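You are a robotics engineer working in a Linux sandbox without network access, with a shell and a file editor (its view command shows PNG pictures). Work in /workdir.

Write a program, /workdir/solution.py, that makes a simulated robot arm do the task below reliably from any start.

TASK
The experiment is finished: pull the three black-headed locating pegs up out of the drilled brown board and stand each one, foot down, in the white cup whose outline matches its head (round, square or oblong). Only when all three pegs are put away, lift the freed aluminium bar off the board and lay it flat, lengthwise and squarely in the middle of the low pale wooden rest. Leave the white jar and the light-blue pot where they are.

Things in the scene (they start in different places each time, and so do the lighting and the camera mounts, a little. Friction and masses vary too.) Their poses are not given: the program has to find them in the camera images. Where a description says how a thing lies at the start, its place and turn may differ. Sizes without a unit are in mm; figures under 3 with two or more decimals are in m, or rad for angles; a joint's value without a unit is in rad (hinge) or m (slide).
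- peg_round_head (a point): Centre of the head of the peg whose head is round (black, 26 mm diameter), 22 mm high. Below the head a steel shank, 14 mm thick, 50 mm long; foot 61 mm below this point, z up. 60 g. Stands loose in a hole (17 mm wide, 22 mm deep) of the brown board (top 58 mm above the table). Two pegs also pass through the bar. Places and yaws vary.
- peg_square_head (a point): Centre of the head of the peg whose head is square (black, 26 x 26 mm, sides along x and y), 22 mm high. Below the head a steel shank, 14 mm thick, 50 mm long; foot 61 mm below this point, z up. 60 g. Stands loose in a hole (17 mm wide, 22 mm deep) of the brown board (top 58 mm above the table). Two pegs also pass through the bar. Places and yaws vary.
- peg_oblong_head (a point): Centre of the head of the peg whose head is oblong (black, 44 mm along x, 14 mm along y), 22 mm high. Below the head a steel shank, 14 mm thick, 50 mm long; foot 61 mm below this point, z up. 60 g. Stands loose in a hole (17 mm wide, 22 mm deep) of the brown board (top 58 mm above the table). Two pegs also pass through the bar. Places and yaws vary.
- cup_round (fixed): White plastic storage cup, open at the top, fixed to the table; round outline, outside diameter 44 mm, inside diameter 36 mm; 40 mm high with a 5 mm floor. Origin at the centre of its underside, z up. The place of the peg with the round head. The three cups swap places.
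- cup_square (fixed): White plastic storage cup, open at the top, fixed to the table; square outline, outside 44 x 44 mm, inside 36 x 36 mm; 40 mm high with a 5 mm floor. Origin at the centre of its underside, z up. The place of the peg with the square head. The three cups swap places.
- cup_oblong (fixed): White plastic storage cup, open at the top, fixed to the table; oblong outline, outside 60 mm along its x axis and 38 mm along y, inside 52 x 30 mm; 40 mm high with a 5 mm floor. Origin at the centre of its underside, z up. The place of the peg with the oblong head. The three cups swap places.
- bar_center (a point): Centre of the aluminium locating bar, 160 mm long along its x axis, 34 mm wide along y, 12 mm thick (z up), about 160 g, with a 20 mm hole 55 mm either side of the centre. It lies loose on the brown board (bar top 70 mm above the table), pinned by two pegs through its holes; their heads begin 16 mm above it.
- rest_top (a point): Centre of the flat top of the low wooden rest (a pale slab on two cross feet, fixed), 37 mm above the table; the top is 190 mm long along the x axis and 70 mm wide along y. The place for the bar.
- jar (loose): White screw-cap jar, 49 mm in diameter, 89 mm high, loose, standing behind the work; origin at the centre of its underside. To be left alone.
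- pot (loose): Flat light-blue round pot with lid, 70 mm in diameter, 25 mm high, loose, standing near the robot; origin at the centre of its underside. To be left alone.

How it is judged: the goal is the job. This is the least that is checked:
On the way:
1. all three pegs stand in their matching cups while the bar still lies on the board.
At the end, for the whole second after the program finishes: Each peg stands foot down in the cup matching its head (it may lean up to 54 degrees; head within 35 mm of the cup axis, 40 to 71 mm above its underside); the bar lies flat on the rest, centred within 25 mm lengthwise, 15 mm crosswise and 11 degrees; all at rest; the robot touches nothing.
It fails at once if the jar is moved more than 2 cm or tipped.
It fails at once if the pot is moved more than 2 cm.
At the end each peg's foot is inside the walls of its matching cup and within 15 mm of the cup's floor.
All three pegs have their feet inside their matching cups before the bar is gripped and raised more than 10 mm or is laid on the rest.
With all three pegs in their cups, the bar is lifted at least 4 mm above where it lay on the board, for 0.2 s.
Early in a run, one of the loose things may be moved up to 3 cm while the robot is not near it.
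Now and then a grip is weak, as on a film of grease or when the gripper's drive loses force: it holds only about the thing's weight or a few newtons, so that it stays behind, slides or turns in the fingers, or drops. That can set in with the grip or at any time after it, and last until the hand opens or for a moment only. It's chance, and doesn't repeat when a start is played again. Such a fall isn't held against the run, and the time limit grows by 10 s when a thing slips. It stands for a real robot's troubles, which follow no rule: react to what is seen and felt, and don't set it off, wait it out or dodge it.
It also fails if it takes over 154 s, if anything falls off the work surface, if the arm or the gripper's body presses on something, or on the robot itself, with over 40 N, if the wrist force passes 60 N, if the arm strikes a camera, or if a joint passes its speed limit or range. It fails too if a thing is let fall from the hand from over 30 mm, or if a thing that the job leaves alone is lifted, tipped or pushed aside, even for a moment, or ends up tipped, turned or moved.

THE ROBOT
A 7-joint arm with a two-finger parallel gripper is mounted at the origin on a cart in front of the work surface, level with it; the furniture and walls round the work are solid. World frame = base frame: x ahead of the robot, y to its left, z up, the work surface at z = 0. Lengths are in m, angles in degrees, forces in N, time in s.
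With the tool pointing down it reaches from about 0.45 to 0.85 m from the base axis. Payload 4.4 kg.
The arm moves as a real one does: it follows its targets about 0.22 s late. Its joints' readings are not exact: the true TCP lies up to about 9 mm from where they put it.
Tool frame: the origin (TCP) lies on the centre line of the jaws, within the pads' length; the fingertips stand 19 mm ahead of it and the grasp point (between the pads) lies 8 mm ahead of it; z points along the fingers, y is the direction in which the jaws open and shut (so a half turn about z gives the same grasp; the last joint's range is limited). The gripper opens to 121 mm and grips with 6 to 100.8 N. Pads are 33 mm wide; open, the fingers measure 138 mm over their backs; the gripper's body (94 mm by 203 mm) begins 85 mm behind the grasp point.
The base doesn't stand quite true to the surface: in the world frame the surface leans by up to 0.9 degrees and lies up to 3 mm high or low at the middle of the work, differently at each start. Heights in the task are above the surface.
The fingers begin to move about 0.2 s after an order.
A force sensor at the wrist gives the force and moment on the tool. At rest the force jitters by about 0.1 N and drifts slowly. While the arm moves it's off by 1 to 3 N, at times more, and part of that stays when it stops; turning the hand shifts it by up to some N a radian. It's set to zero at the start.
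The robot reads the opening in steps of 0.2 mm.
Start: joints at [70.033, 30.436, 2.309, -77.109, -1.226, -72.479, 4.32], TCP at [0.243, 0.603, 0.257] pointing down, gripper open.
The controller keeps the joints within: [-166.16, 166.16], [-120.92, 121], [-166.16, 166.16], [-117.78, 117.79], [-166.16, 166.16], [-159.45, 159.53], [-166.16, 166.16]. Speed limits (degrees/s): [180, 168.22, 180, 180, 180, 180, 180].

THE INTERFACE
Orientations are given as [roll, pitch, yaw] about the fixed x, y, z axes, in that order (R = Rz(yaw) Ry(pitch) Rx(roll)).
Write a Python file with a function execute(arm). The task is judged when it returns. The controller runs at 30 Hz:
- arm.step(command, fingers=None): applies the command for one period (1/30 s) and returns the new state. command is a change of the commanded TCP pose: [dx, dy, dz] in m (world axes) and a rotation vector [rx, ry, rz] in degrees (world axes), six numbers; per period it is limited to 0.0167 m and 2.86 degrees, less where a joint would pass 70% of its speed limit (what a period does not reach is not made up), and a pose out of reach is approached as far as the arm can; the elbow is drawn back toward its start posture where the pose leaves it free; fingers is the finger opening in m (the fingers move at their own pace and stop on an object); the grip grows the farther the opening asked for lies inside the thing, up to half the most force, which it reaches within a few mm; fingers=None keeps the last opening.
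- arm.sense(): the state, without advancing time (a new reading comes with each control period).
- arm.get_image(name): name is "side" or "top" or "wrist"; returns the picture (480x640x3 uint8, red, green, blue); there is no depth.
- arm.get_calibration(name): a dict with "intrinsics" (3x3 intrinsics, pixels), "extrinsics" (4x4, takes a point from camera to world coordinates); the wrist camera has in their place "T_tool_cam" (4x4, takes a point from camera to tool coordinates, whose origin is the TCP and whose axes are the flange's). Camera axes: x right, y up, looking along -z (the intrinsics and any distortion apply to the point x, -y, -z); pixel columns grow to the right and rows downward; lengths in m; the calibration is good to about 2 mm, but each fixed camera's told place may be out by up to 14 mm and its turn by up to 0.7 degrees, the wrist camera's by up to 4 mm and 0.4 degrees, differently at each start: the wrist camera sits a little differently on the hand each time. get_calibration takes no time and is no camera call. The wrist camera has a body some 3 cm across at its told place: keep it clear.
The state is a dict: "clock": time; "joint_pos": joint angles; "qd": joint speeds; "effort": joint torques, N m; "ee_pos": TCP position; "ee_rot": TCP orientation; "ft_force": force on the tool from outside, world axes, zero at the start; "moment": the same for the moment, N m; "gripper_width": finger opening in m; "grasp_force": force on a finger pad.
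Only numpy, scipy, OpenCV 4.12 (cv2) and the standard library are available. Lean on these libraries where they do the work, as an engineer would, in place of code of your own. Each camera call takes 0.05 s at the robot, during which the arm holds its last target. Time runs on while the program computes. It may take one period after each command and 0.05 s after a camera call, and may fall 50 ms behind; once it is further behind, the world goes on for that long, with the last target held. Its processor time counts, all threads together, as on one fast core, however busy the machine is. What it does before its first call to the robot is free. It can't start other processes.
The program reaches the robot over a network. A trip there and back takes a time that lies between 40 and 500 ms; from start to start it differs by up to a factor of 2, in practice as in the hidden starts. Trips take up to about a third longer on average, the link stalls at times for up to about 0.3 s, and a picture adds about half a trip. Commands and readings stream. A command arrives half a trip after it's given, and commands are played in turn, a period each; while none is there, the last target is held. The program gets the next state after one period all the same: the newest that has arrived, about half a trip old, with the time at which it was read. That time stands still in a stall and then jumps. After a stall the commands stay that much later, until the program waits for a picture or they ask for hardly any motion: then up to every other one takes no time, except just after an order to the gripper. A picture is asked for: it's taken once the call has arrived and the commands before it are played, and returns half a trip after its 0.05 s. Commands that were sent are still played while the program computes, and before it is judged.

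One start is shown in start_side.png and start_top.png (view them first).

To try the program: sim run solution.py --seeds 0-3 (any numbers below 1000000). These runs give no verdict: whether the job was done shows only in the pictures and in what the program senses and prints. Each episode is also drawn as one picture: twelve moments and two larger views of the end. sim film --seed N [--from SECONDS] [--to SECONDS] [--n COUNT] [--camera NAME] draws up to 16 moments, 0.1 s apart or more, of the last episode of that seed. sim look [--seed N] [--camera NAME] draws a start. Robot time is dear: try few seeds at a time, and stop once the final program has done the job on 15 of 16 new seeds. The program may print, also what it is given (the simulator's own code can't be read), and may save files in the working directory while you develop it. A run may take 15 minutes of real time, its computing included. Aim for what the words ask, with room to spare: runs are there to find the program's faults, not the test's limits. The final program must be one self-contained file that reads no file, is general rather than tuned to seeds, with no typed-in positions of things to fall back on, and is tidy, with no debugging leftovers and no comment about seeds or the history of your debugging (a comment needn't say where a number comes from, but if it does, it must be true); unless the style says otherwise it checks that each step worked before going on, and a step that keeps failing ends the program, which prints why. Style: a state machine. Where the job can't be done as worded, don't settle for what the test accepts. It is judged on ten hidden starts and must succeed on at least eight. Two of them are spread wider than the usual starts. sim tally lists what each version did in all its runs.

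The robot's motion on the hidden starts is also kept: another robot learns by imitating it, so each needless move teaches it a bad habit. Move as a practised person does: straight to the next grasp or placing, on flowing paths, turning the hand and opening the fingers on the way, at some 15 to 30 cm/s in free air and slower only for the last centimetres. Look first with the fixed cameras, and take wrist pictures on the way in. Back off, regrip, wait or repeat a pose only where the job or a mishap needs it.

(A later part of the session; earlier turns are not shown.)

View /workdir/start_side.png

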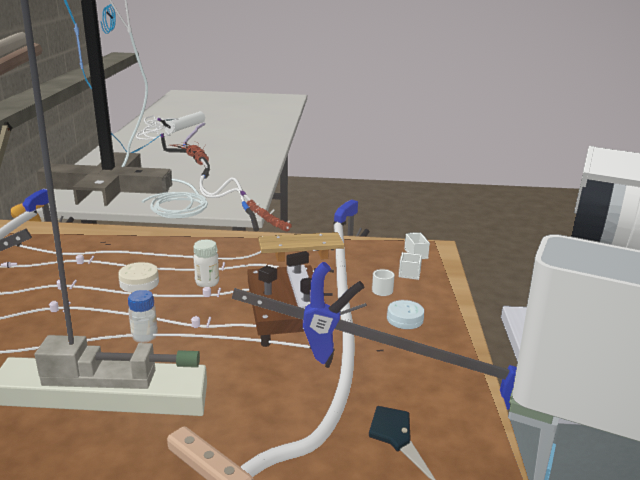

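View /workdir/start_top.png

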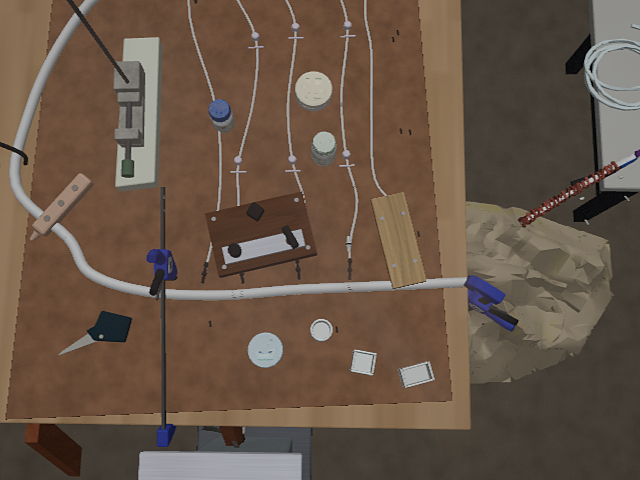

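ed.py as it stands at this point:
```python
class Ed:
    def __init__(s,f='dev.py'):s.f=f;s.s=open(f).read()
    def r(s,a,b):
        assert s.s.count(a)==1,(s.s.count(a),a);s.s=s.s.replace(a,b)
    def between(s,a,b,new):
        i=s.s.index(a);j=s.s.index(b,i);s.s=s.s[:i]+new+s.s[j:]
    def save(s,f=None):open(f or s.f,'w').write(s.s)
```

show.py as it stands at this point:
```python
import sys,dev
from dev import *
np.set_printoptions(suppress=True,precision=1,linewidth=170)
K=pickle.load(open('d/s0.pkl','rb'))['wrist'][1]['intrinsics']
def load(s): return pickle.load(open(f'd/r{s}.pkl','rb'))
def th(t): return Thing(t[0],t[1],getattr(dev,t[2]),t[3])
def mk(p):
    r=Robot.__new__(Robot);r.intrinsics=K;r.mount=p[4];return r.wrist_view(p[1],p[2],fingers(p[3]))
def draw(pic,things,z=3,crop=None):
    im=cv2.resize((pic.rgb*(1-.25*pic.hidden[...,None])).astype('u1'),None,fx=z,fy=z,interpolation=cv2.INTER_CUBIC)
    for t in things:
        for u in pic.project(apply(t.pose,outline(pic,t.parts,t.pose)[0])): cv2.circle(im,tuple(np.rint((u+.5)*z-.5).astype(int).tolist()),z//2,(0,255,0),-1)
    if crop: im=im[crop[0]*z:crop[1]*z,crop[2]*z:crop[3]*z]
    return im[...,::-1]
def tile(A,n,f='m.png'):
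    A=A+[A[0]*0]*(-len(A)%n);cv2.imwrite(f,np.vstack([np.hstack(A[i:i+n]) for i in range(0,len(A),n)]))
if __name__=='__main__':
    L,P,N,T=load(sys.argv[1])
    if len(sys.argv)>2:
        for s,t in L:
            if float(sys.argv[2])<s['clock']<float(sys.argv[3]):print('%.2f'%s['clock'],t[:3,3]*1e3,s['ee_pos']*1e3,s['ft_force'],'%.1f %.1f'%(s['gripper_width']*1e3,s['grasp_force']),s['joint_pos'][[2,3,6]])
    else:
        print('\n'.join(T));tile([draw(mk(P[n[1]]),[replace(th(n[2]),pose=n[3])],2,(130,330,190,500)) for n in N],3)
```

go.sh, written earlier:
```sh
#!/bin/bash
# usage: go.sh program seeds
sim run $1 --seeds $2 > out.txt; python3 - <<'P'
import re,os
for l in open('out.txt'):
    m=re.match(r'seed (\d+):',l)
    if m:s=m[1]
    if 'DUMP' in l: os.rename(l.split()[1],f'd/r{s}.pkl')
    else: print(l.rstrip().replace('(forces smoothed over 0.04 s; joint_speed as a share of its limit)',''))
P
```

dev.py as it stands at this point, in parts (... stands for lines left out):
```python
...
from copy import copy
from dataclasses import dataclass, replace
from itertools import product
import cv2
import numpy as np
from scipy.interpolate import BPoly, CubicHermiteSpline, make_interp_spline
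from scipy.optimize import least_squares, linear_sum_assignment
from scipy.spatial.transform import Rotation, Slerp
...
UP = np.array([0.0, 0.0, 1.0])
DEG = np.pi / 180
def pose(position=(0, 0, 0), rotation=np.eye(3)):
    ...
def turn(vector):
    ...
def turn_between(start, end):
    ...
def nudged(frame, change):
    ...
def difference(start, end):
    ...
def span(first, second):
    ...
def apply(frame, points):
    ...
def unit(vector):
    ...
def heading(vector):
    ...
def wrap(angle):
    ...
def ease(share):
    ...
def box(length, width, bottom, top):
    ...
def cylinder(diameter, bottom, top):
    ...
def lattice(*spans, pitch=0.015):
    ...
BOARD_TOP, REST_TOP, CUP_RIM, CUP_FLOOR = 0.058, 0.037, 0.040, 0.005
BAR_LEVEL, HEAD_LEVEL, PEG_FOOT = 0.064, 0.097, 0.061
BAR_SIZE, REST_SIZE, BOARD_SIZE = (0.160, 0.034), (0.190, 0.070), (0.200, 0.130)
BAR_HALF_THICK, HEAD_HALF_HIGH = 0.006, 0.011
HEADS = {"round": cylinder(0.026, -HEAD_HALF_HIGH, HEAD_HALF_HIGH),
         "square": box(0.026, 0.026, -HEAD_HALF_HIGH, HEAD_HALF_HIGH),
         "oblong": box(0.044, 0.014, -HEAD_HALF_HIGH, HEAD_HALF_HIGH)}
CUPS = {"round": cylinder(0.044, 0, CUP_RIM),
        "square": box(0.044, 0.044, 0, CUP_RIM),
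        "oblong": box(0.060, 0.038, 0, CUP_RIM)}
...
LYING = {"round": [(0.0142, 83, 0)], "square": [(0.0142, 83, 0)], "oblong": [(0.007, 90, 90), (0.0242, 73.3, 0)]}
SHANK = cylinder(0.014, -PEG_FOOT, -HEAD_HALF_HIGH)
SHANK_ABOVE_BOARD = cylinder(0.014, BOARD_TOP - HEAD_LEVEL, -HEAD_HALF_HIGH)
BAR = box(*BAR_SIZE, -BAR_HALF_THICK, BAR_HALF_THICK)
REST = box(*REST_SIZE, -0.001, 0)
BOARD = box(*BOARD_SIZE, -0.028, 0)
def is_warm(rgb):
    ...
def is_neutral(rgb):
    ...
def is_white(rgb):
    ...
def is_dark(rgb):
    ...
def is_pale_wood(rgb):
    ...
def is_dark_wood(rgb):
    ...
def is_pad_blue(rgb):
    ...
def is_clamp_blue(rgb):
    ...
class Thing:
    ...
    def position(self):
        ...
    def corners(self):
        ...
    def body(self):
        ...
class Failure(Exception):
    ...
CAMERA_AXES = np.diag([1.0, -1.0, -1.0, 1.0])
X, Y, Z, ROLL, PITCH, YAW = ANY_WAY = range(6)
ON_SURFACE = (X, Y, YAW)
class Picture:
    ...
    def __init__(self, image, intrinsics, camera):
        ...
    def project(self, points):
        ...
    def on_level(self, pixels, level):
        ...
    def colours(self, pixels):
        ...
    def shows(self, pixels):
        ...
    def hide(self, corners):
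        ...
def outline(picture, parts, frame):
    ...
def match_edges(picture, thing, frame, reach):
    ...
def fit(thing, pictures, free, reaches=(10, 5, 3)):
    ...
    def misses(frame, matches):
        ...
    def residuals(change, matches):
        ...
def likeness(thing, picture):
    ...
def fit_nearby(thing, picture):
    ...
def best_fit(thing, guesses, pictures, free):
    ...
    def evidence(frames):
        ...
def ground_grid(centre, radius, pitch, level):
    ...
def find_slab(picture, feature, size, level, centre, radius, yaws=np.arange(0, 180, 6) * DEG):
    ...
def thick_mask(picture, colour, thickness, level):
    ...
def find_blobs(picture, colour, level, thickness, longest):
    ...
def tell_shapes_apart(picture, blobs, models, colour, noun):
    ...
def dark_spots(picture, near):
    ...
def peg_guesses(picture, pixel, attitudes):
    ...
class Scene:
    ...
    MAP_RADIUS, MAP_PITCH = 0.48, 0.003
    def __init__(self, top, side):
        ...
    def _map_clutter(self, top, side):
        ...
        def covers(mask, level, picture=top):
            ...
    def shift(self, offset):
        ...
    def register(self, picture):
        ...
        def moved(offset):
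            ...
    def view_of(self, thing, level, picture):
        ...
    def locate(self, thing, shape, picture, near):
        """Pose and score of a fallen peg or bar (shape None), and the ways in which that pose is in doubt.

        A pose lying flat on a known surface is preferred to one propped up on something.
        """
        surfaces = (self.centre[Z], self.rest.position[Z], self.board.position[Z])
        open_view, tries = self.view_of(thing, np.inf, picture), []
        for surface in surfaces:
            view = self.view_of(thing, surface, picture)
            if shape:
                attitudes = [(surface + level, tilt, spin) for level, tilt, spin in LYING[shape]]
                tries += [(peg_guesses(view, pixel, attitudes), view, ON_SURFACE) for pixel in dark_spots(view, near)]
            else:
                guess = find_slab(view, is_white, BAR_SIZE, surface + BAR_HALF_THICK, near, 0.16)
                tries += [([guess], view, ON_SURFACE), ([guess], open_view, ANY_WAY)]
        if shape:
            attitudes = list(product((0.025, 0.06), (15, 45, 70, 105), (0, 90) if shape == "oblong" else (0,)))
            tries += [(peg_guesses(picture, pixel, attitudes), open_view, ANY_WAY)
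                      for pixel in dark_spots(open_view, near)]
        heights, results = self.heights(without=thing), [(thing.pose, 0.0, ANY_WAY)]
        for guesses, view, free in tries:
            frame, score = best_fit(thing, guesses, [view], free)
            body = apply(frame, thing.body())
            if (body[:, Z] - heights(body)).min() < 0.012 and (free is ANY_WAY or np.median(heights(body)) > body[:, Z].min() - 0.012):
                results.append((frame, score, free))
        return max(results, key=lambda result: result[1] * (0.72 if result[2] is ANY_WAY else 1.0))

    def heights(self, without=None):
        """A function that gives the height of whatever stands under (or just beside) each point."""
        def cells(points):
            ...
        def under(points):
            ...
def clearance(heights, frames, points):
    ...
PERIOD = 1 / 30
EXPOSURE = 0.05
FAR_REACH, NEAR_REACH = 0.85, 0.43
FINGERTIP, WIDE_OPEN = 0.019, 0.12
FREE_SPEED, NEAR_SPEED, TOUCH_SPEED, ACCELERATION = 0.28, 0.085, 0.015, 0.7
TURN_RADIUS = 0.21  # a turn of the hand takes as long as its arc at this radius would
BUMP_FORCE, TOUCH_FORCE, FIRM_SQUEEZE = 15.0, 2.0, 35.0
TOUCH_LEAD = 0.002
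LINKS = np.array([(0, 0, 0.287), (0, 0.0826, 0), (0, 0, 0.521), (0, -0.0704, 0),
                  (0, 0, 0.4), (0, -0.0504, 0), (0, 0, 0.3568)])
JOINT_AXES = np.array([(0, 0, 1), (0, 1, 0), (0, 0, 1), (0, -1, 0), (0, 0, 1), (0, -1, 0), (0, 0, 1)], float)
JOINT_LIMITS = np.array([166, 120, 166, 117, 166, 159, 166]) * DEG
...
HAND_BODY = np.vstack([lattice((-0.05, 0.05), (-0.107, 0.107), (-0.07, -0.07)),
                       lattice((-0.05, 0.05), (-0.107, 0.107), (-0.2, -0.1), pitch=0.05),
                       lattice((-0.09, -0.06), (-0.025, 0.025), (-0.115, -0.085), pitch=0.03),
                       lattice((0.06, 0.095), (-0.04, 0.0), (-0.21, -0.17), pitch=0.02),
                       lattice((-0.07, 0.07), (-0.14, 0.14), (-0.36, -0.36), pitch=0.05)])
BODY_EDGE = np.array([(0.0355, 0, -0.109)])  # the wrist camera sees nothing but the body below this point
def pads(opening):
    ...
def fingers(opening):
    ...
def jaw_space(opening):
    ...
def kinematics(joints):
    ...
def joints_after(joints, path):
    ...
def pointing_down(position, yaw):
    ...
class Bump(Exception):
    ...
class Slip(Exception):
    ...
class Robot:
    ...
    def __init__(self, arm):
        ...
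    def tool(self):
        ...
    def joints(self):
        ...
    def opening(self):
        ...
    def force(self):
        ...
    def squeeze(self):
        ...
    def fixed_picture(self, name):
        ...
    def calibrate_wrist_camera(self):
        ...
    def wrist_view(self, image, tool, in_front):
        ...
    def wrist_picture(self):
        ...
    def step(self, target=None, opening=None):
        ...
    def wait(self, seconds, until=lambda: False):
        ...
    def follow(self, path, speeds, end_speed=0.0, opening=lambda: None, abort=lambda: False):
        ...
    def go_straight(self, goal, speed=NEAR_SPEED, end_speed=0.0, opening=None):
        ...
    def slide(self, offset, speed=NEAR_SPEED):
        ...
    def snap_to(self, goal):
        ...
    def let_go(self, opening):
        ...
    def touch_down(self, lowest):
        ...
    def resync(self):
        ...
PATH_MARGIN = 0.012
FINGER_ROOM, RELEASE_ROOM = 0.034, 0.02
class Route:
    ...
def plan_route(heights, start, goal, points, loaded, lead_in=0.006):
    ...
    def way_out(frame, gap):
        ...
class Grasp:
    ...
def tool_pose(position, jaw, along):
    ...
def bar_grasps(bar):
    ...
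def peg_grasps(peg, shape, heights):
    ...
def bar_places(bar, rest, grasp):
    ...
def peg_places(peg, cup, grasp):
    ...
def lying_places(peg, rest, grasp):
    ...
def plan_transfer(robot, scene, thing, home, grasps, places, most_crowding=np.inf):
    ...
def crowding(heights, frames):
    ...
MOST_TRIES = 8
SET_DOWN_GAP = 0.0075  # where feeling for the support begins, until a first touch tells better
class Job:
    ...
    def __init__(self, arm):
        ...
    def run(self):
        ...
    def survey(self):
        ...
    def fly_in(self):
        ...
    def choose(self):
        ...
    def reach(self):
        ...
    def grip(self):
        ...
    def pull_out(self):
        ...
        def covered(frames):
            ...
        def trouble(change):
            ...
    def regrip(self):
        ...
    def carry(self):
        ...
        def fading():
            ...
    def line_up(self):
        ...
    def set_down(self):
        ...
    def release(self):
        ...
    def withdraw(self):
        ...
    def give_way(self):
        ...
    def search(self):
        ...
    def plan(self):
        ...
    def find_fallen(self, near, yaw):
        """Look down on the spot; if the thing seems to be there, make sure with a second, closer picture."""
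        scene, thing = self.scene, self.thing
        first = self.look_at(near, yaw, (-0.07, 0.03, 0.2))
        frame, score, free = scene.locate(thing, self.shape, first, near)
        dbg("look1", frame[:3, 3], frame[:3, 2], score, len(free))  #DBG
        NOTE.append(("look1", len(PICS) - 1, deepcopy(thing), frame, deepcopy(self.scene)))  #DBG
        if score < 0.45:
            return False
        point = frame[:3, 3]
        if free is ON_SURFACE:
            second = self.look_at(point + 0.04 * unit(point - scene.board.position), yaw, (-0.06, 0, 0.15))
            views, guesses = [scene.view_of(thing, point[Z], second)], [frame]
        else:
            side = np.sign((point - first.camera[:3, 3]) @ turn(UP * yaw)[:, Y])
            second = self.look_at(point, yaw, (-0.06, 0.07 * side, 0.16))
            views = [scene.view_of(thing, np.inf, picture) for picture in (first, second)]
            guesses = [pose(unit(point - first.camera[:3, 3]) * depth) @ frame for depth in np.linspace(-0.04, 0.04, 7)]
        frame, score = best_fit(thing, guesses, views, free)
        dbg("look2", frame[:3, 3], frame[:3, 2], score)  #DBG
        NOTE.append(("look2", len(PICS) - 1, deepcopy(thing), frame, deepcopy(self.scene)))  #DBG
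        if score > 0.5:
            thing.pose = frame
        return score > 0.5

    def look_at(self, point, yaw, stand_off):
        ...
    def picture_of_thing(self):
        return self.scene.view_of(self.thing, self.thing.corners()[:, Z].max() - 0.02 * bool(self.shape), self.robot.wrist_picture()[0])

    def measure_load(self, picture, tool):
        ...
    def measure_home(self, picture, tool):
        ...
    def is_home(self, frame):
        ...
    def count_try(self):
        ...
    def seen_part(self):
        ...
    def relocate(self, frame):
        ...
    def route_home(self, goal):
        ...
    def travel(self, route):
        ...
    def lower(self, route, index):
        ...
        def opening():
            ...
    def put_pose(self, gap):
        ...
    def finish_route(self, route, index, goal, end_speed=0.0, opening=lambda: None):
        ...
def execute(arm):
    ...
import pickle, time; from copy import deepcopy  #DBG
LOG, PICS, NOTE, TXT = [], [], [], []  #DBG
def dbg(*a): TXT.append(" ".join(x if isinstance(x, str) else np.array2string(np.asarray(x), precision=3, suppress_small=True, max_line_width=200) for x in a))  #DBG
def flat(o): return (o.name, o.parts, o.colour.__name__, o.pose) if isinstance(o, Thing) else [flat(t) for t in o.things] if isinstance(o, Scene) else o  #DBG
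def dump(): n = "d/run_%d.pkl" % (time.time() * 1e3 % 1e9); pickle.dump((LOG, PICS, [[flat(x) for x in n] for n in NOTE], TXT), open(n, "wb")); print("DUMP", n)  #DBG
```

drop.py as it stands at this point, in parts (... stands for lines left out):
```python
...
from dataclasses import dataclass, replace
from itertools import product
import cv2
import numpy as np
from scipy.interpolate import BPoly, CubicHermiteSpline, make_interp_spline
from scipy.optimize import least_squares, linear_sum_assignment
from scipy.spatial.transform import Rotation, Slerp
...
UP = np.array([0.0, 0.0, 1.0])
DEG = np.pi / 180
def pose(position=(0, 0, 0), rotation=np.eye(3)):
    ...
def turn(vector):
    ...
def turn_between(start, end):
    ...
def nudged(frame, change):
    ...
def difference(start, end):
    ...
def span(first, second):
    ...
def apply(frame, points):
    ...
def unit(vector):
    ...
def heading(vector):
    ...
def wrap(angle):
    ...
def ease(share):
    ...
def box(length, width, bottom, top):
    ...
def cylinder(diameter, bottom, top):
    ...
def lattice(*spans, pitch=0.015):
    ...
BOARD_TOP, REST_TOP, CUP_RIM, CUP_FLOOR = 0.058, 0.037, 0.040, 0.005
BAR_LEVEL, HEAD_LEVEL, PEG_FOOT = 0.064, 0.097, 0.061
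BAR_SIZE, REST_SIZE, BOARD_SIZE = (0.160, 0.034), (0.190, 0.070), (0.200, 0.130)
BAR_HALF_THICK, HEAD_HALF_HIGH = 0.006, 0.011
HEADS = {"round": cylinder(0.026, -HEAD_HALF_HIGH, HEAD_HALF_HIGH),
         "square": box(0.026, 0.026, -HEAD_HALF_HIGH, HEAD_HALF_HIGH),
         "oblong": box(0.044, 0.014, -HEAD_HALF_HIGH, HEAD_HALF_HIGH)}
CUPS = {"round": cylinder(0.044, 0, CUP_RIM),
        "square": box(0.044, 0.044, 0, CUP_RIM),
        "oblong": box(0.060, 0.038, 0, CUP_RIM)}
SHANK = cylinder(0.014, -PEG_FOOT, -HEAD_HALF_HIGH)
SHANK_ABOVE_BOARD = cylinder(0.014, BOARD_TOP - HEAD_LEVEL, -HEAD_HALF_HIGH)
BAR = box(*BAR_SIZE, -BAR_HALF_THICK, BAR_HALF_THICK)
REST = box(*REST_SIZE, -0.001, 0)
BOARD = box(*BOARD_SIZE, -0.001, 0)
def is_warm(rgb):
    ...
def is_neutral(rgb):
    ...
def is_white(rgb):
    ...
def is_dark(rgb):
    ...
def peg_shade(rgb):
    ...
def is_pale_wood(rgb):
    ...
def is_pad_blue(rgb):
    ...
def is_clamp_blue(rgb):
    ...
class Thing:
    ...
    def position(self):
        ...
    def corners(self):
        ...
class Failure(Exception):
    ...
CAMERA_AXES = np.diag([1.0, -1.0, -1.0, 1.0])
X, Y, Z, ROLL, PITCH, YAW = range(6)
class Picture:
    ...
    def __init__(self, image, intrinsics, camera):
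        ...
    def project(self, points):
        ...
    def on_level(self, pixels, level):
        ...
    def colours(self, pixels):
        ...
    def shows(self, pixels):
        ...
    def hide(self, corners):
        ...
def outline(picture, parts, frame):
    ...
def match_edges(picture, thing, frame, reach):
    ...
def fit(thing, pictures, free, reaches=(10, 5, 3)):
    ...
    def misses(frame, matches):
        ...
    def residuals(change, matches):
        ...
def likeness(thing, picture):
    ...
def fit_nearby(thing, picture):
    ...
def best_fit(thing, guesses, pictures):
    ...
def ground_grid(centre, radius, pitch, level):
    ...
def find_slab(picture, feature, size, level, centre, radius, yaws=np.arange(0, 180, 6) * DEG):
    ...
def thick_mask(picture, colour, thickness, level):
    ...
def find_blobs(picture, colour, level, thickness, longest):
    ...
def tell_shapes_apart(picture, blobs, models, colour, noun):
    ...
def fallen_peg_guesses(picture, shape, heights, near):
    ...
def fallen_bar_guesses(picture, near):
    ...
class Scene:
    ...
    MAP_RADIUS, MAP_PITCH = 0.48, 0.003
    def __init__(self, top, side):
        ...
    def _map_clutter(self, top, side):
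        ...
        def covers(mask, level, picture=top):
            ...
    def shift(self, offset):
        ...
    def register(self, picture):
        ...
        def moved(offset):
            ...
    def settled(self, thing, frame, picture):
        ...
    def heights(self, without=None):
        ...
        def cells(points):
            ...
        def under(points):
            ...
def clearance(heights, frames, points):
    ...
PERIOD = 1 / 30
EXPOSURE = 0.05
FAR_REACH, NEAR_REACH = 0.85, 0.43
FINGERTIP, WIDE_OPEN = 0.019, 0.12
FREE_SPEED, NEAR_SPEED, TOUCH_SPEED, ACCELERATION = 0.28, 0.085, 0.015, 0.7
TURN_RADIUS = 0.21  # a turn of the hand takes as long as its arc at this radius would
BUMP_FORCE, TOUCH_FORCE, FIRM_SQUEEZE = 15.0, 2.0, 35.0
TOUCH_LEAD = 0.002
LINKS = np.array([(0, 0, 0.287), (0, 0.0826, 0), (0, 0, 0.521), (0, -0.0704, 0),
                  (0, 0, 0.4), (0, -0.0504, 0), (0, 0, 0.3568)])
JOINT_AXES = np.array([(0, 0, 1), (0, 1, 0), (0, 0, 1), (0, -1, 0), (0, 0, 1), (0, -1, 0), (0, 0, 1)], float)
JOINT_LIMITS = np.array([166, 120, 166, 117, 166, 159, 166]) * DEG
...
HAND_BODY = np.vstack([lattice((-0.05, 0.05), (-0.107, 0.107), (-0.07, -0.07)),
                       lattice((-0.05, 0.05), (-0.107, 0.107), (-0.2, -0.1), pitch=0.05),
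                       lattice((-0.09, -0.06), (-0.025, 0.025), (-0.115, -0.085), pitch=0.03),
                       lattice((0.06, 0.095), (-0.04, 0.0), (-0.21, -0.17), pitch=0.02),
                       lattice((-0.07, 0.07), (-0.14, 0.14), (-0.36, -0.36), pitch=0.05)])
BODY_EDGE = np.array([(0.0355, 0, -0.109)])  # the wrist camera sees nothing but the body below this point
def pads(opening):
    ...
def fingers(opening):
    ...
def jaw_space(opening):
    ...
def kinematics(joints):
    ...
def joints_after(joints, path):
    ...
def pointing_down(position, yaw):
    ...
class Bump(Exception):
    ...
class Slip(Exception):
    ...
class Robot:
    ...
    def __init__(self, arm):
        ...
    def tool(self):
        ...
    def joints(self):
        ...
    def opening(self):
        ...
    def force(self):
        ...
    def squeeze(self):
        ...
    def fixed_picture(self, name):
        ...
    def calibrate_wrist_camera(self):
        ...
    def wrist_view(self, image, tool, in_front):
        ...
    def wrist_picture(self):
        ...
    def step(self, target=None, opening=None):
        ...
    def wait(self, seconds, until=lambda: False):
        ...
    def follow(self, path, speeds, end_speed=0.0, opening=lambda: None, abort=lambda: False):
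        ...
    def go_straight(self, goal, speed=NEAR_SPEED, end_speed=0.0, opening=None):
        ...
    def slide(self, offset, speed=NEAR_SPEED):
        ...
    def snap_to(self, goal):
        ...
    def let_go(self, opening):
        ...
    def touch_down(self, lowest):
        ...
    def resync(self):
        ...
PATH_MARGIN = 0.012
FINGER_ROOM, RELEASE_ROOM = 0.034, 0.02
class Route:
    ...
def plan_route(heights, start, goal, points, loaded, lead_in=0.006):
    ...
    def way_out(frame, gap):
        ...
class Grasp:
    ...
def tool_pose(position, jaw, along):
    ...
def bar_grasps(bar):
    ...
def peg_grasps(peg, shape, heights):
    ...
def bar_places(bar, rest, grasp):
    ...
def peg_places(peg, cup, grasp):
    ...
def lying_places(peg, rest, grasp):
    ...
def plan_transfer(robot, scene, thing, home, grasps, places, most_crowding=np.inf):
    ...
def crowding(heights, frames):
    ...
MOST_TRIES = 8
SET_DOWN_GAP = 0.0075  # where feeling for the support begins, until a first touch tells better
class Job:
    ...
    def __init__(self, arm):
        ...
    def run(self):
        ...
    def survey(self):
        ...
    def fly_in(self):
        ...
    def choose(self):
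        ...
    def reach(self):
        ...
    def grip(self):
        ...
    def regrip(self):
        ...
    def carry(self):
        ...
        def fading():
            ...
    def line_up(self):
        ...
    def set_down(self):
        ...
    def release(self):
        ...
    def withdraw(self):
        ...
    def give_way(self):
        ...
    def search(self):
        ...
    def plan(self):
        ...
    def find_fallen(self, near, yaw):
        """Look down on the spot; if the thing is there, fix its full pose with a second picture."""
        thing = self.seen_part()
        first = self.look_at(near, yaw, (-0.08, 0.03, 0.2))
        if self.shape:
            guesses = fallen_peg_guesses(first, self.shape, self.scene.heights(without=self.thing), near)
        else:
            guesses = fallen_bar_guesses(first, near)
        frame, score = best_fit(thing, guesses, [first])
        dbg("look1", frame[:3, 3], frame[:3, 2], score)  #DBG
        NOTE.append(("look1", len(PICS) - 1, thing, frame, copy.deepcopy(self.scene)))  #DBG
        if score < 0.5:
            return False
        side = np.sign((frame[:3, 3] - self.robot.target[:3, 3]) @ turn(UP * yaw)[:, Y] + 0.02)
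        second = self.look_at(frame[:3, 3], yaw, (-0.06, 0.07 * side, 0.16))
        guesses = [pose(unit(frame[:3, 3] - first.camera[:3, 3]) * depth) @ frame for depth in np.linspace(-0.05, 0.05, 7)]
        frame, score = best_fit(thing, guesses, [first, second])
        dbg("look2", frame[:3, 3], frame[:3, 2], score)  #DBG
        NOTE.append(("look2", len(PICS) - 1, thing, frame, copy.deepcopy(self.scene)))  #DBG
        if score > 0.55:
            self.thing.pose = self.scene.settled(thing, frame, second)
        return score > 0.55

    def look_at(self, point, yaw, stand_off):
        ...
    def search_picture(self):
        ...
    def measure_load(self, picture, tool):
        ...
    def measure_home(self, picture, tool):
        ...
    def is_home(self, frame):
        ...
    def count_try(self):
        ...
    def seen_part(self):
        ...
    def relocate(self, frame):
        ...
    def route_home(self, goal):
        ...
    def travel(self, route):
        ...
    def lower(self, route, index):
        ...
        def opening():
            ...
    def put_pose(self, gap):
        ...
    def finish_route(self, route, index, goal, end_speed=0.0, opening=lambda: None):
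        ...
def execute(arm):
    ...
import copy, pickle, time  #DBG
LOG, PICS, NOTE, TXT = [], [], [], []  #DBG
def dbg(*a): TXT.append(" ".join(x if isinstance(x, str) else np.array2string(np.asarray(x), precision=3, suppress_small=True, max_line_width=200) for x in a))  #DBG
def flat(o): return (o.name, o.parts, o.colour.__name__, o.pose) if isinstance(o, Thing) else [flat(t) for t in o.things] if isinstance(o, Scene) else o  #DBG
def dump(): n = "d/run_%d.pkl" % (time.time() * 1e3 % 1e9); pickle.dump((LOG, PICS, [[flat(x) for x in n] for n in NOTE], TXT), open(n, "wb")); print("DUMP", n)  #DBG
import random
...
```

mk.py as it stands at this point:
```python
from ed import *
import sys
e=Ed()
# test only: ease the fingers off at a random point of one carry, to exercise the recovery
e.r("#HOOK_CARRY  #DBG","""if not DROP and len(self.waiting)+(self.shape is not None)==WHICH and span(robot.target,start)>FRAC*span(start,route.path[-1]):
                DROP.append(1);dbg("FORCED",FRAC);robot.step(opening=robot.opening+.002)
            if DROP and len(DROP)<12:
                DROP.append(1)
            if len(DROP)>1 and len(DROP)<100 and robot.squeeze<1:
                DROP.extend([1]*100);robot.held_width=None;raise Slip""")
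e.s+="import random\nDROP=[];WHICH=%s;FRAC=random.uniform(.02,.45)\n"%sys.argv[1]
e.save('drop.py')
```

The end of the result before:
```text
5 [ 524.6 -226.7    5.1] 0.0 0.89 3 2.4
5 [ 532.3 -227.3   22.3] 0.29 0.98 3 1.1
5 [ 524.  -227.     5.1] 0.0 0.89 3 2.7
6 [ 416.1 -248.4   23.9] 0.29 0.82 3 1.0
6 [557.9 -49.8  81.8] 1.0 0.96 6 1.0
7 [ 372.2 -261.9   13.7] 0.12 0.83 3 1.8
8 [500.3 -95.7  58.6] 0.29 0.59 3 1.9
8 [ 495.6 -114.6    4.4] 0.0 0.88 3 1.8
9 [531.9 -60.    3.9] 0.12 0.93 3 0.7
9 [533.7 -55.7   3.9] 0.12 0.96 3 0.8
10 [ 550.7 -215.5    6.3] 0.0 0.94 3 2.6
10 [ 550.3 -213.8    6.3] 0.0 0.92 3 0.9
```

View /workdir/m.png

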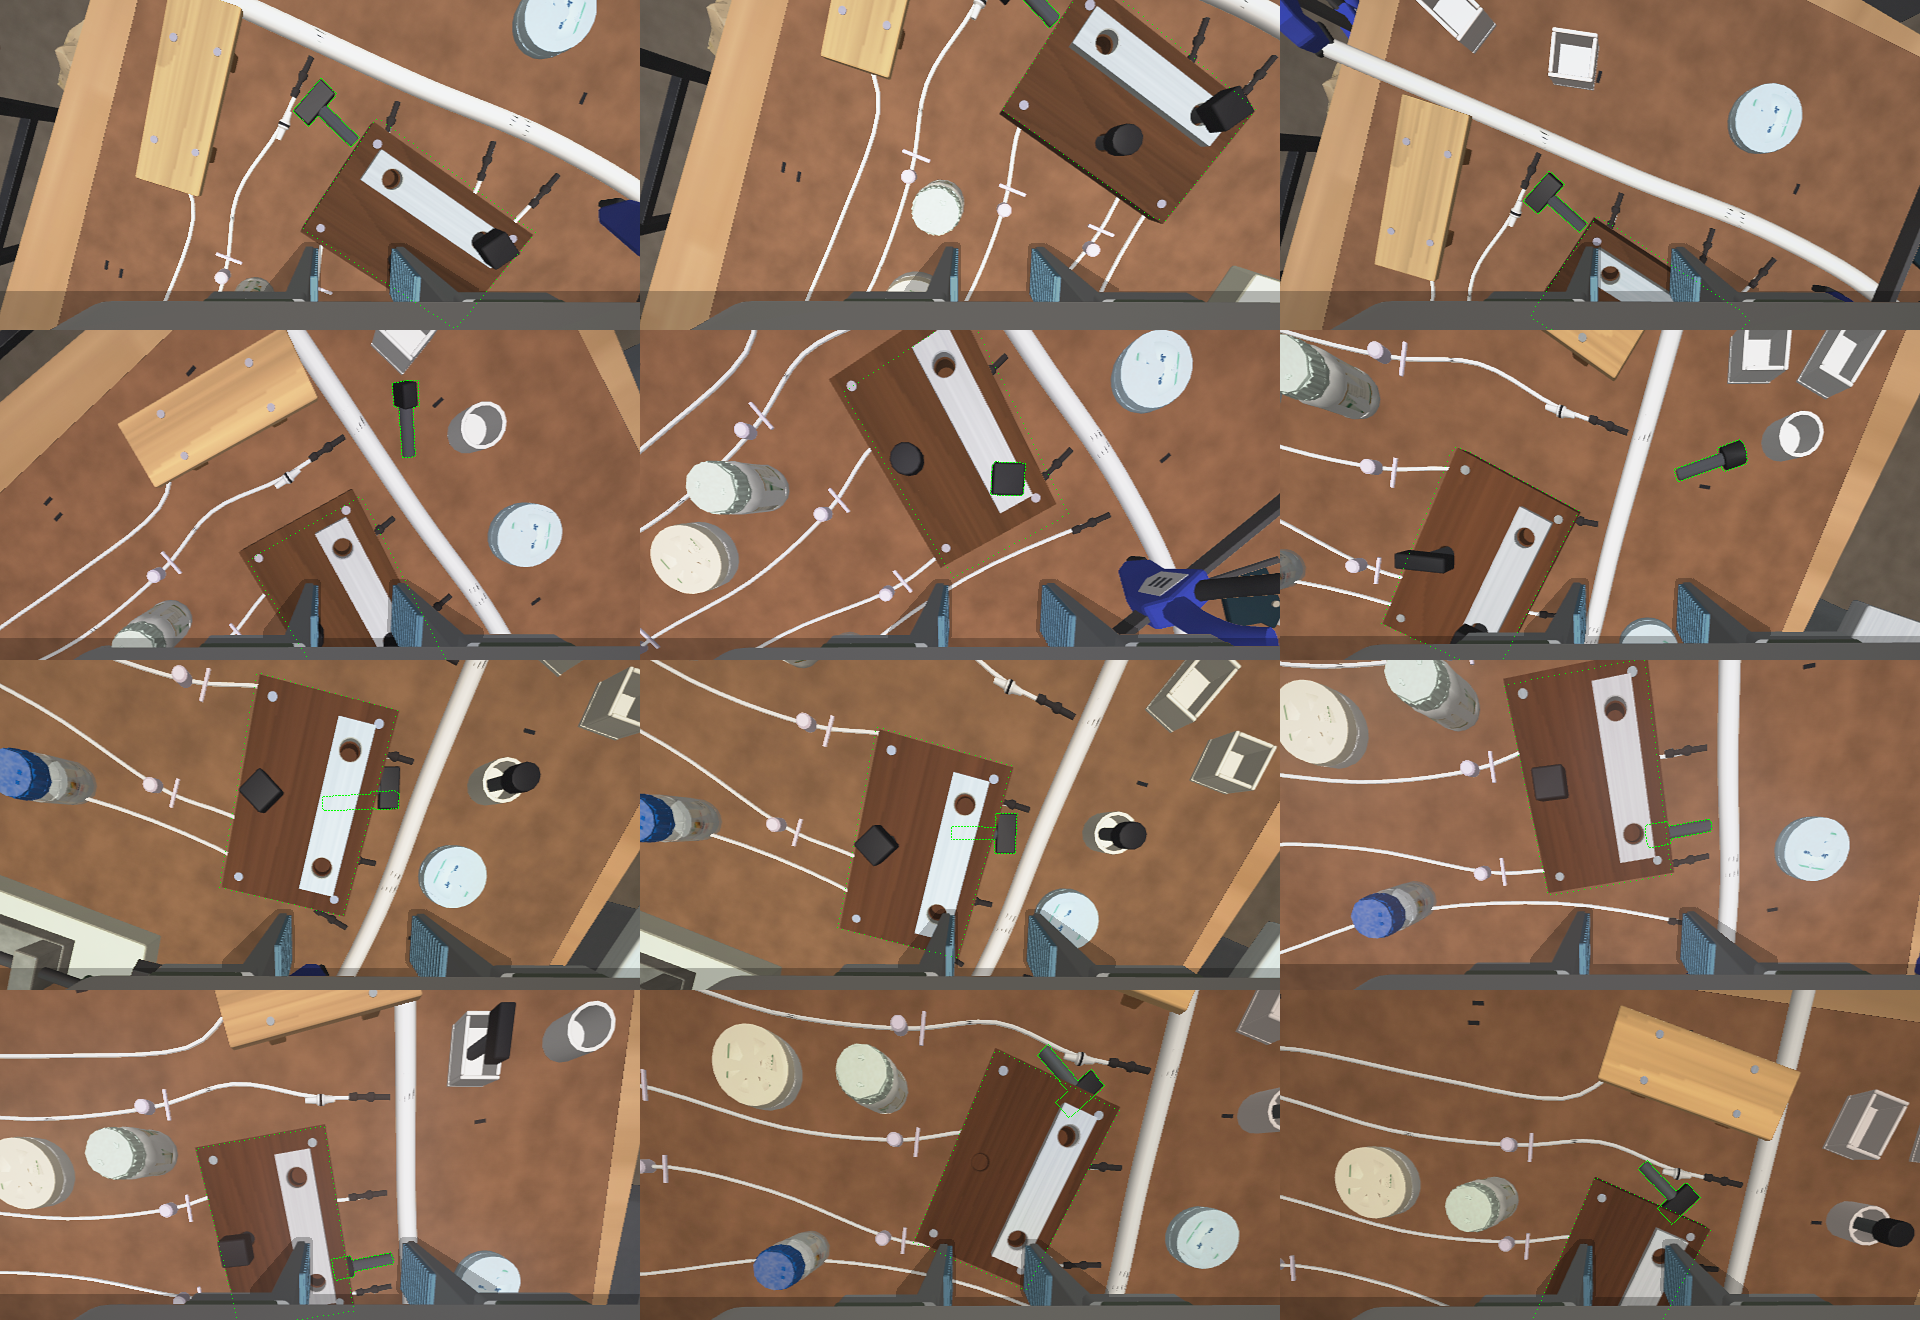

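```bash
cd /workdir; python3 - <<'E'
from ed import *
e=Ed()
e.r("self.thing.corners()[:, Z].max() - 0.02 * bool(self.shape)","self.thing.position[Z]")
e.between("        if free is ON_SURFACE:\n            second","        dbg(\"look2\"",'''        if free is ON_SURFACE:
            second = self.look_at(point + 0.04 * unit(point - scene.board.position), yaw, (-0.06, 0, 0.15))
            frame, score, free = scene.locate(thing, self.shape, second, point)
        else:
            side = np.sign((point - first.camera[:3, 3]) @ turn(UP * yaw)[:, Y])
            second = self.look_at(point, yaw, (-0.06, 0.07 * side, 0.16))
        if free is ANY_WAY:
            sight = unit(frame[:3, 3] - first.camera[:3, 3])
            guesses = [pose(sight * depth) @ frame for depth in np.linspace(-0.04, 0.04, 7)]
            frame, score = best_fit(thing, guesses, [scene.view_of(thing, np.inf, p) for p in (first, second)], free)
''')
e.between("            body = apply(frame, thing.body())\n            if (body","                results.append((frame, score, free))",'''            body = apply(frame, thing.body())
            lowest, ground = body[:, Z].min(), heights(body)
            if free is ANY_WAY:
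                supported = (body[:, Z] - ground).min() < 0.012
            else:
                supported = min(abs(lowest - self.centre[Z]), abs(lowest - np.median(ground))) < 0.013
            if supported:
''')
e.save()
E
python3 mk.py 3;  ./go.sh drop.py 11-13; python3 mk.py 0; sed -i 's/uniform(.02,.45)/uniform(.1,.5)/' drop.py; ./go.sh drop.py 14-15; for i in 11 12 13 14 15; do echo == $i; python3 show.py $i | grep -v -E "^(pic|sync|==|inhand|close|pads|bar )" | grep -A22 FORCED; done
```

```text
seed 11: ran (4.82 s, 0.22 s of it while the program computed)
  peaks : {'wrist_N': 1.65, 'joint_speed': 0.18}
  printed:
    Stopped: the wrist camera does not find the pegs where the top camera saw them.
seed 12: ran (39.65 s, 0.51 s of it while the program computed)
  peaks : {'wrist_N': 11.36, 'joint_speed': 0.46}
  printed:
    The square peg has shifted in the fingers.
    Done: the pegs stand in their cups and the bar lies on the rest.
seed 13: ran (48.42 s, 1.59 s of it while the program computed)
  peaks : {'wrist_N': 18.96, 'joint_speed': 0.57}
  printed:
    The square peg slipped out of the fingers.
    The grip on the square peg is fading; putting it back.
    Done: the pegs stand in their cups and the bar lies on the rest.
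seed 11 drawn, picture: /workdir/pics/film_31_11.png
seed 12 drawn, picture: /workdir/pics/film_31_12.png
seed 13 drawn, picture: /workdir/pics/film_31_13.png
3 run
seed 14: ran (44.5 s, 0.68 s of it while the program computed)
  peaks : {'wrist_N': 13.32, 'joint_speed': 0.4}
  printed:
    The grip on the round peg is fading; putting it back.
    The bar slipped out of the fingers.
    Done: the pegs stand in their cups and the bar lies on the rest.
seed 15: ran (4.9 s, 0.32 s of it while the program computed)
  peaks : {'wrist_N': 1.65, 'joint_speed': 0.17}
  printed:
    Stopped: the wrist camera does not find the pegs where the top camera saw them.
seed 14 drawn, picture: /workdir/pics/film_33_14.png
seed 15 drawn, picture: /workdir/pics/film_33_15.png
2 run
== 11
== 12
FORCED 0.347
load 0. 0.749 [-0.042 -0.178 42.475  0.     0.     0.   ]
home [-3.217 -0.588 -3.685  0.     0.    -1.854] 0.914 [ 0.395 -0.155 -0.007]
load 0. 0. [0. 0. 0. 0. 0. 0.]
home [-0.686 -1.111 -0.414  0.     0.    -3.948] 0.902 [ 0.394 -0.156 -0.007]
touch square cup False 7.5 -0.387 [-0.134  0.45   0.172] 0.
left [  -0.279   -2.847    0.      -0.       0.    -120.182] 0.325
plan round peg 0.068 0.026 -116.828 -113.642 0. 0. 0. 0.
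aim [  0.165  -0.729   0.      0.      0.    705.676] 0.851 [ 0.601 -0.069  0.094]
grip True 25.116 49.371 [ 0.078 -0.062  0.303]
load 0.939 0.935 [ 0.     0.    -3.054  0.     0.     0.   ]
home [  2.346   5.804  -2.823   0.      0.    238.03 ] 0.942 [ 0.281 -0.333 -0.006]
touch round cup True 7.5 2.325 [-0.378  0.671  7.077] 22.041
left [  -0.217    0.552    0.       0.      -0.    -145.448] 0.866
plan oblong peg 0.544 0.014 -53.31 -52.291 0. 0. 0. 0.
aim [ -1.581  -0.963   0.      0.      0.    -14.644] 0.891 [ 0.548 -0.003  0.094]
grip True 13.832 43.867 [-2.185 -0.648  1.355]
load 0.619 0.621 [ 0.     0.    -0.611  0.     0.     0.   ]
home [  0.303   3.919  -2.323   0.      0.    -38.098] 0.981 [ 0.378 -0.327 -0.006]
touch oblong cup True 5.05 3.419 [-0.815  1.239  7.334] 14.238
left [-0.122  0.076  0.     0.     0.    18.788] 0.725
plan bar 1.952 0.034 -101.357 -14.052 0. 0. 0. 0.
aim [-4.185 -5.087  0.     0.     0.    17.338] 0.759 [ 0.537 -0.058  0.061]
== 13
FORCED 0.325
still there 0.
look1 [ 0.393 -0.318  0.01 ] [0.857 0.5   0.122] 0.884 3
look2 [ 0.397 -0.312  0.01 ] [0.86  0.496 0.122] 0.926
plan square peg 4.925 0.026 -150.032 -145.423 45. 38. 0. 0.
RETAKE 0.35
aim [-2.813 -5.199  0.    -0.    -0.    -2.291] 0.912 [ 0.397 -0.312  0.01 ]
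grip True 25.844 50.167 [ 1.537  0.324 -0.782]
regrip [ 1.714 -1.665  0.     0.     0.    -6.496] 0.851
grip True 25.844 50.312 [ 1.246  0.184 -0.527]
load 0.701 0.635 [ 0.     0.    -1.372  0.     0.     0.   ]
home [ 2.324  7.247 -1.302  0.     0.     8.422] 0.912 [ 0.419 -0.407 -0.006]
touch square cup True 7.5 1.031 [-0.679 -0.632  4.563] 18.1
left [ 11.655   8.146   0.     -0.      0.    138.404] 0.493
plan oblong peg 0.351 0.014 -133.136 -132.96 0. 0. 0. 0.
aim [ 0.306 -1.214  0.     0.     0.    37.112] 0.796 [ 0.639 -0.074  0.093]
RETAKE 0.275
grip True 13.832 45.787 [-1.026  0.98   1.21 ]
load 0.533 0.532 [0.    0.    0.079 0.    0.    0.   ]
home [ 1.575  6.999 -1.589  0.     0.    -7.08 ] 0.985 [ 0.341 -0.284 -0.006]
touch oblong cup True 7.5 4.31 [ 1.612  1.211 14.15 ] 14.792
left [ 0.364 -0.565  0.    -0.     0.    19.716] 0.771
plan round peg 0.157 0.026 -146.35 -144.068 0. 0. 0. 0.
== 14
FORCED 0.309
still there 0.
look1 [ 0.585 -0.189  0.055] [0. 0. 1.] 0.842 3
look2 [ 0.586 -0.186  0.055] [0. 0. 1.] 0.736
plan bar 1.289 0.034 -55.182 7.631 0. 0. 0. 0.
aim [-1.338 -0.495  0.     0.     0.     3.001] 0.563 [ 0.586 -0.186  0.055]
grip True 33.67 50.391 [ 0.132  0.033 -1.15 ]
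load 0.78 0.743 [ 0.     0.    -8.744  0.     0.     0.   ]
home [ -1.978   0.439   1.938   0.      0.    -12.754] 0.838 [ 0.604 -0.327  0.03 ]
touch rest False 7.5 -0.171 [-0.266  0.134 -1.466] 17.645
left [-0.055 -0.665  0.     0.     0.    -0.022] 0.74
== 15
Traceback (most recent call last):
  File "/workdir/show.py", line 23, in <module>
    print('\n'.join(T));tile([draw(mk(P[n[1]]),[replace(th(n[2]),pose=n[3])],2,(130,330,190,500)) for n in N],3)
                        ~~~~^^^^^^^^^^^^^^^^^^^^^^^^^^^^^^^^^^^^^^^^^^^^^^^^^^^^^^^^^^^^^^^^^^^^^^^^^^^^^^^^^^^^
  File "/workdir/show.py", line 16, in tile
    A=A+[A[0]*0]*(-len(A)%n);cv2.imwrite(f,np.vstack([np.hstack(A[i:i+n]) for i in range(0,len(A),n)]))
         ~^^^
IndexError: list index out of range
Traceback (most recent call last):
  File "/workdir/show.py", line 23, in <module>
    print('\n'.join(T));tile([draw(mk(P[n[1]]),[replace(th(n[2]),pose=n[3])],2,(130,330,190,500)) for n in N],3)
                        ~~~~^^^^^^^^^^^^^^^^^^^^^^^^^^^^^^^^^^^^^^^^^^^^^^^^^^^^^^^^^^^^^^^^^^^^^^^^^^^^^^^^^^^^
  File "/workdir/show.py", line 16, in tile
    A=A+[A[0]*0]*(-len(A)%n);cv2.imwrite(f,np.vstack([np.hstack(A[i:i+n]) for i in range(0,len(A),n)]))
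         ~^^^
IndexError: list index out of range
```

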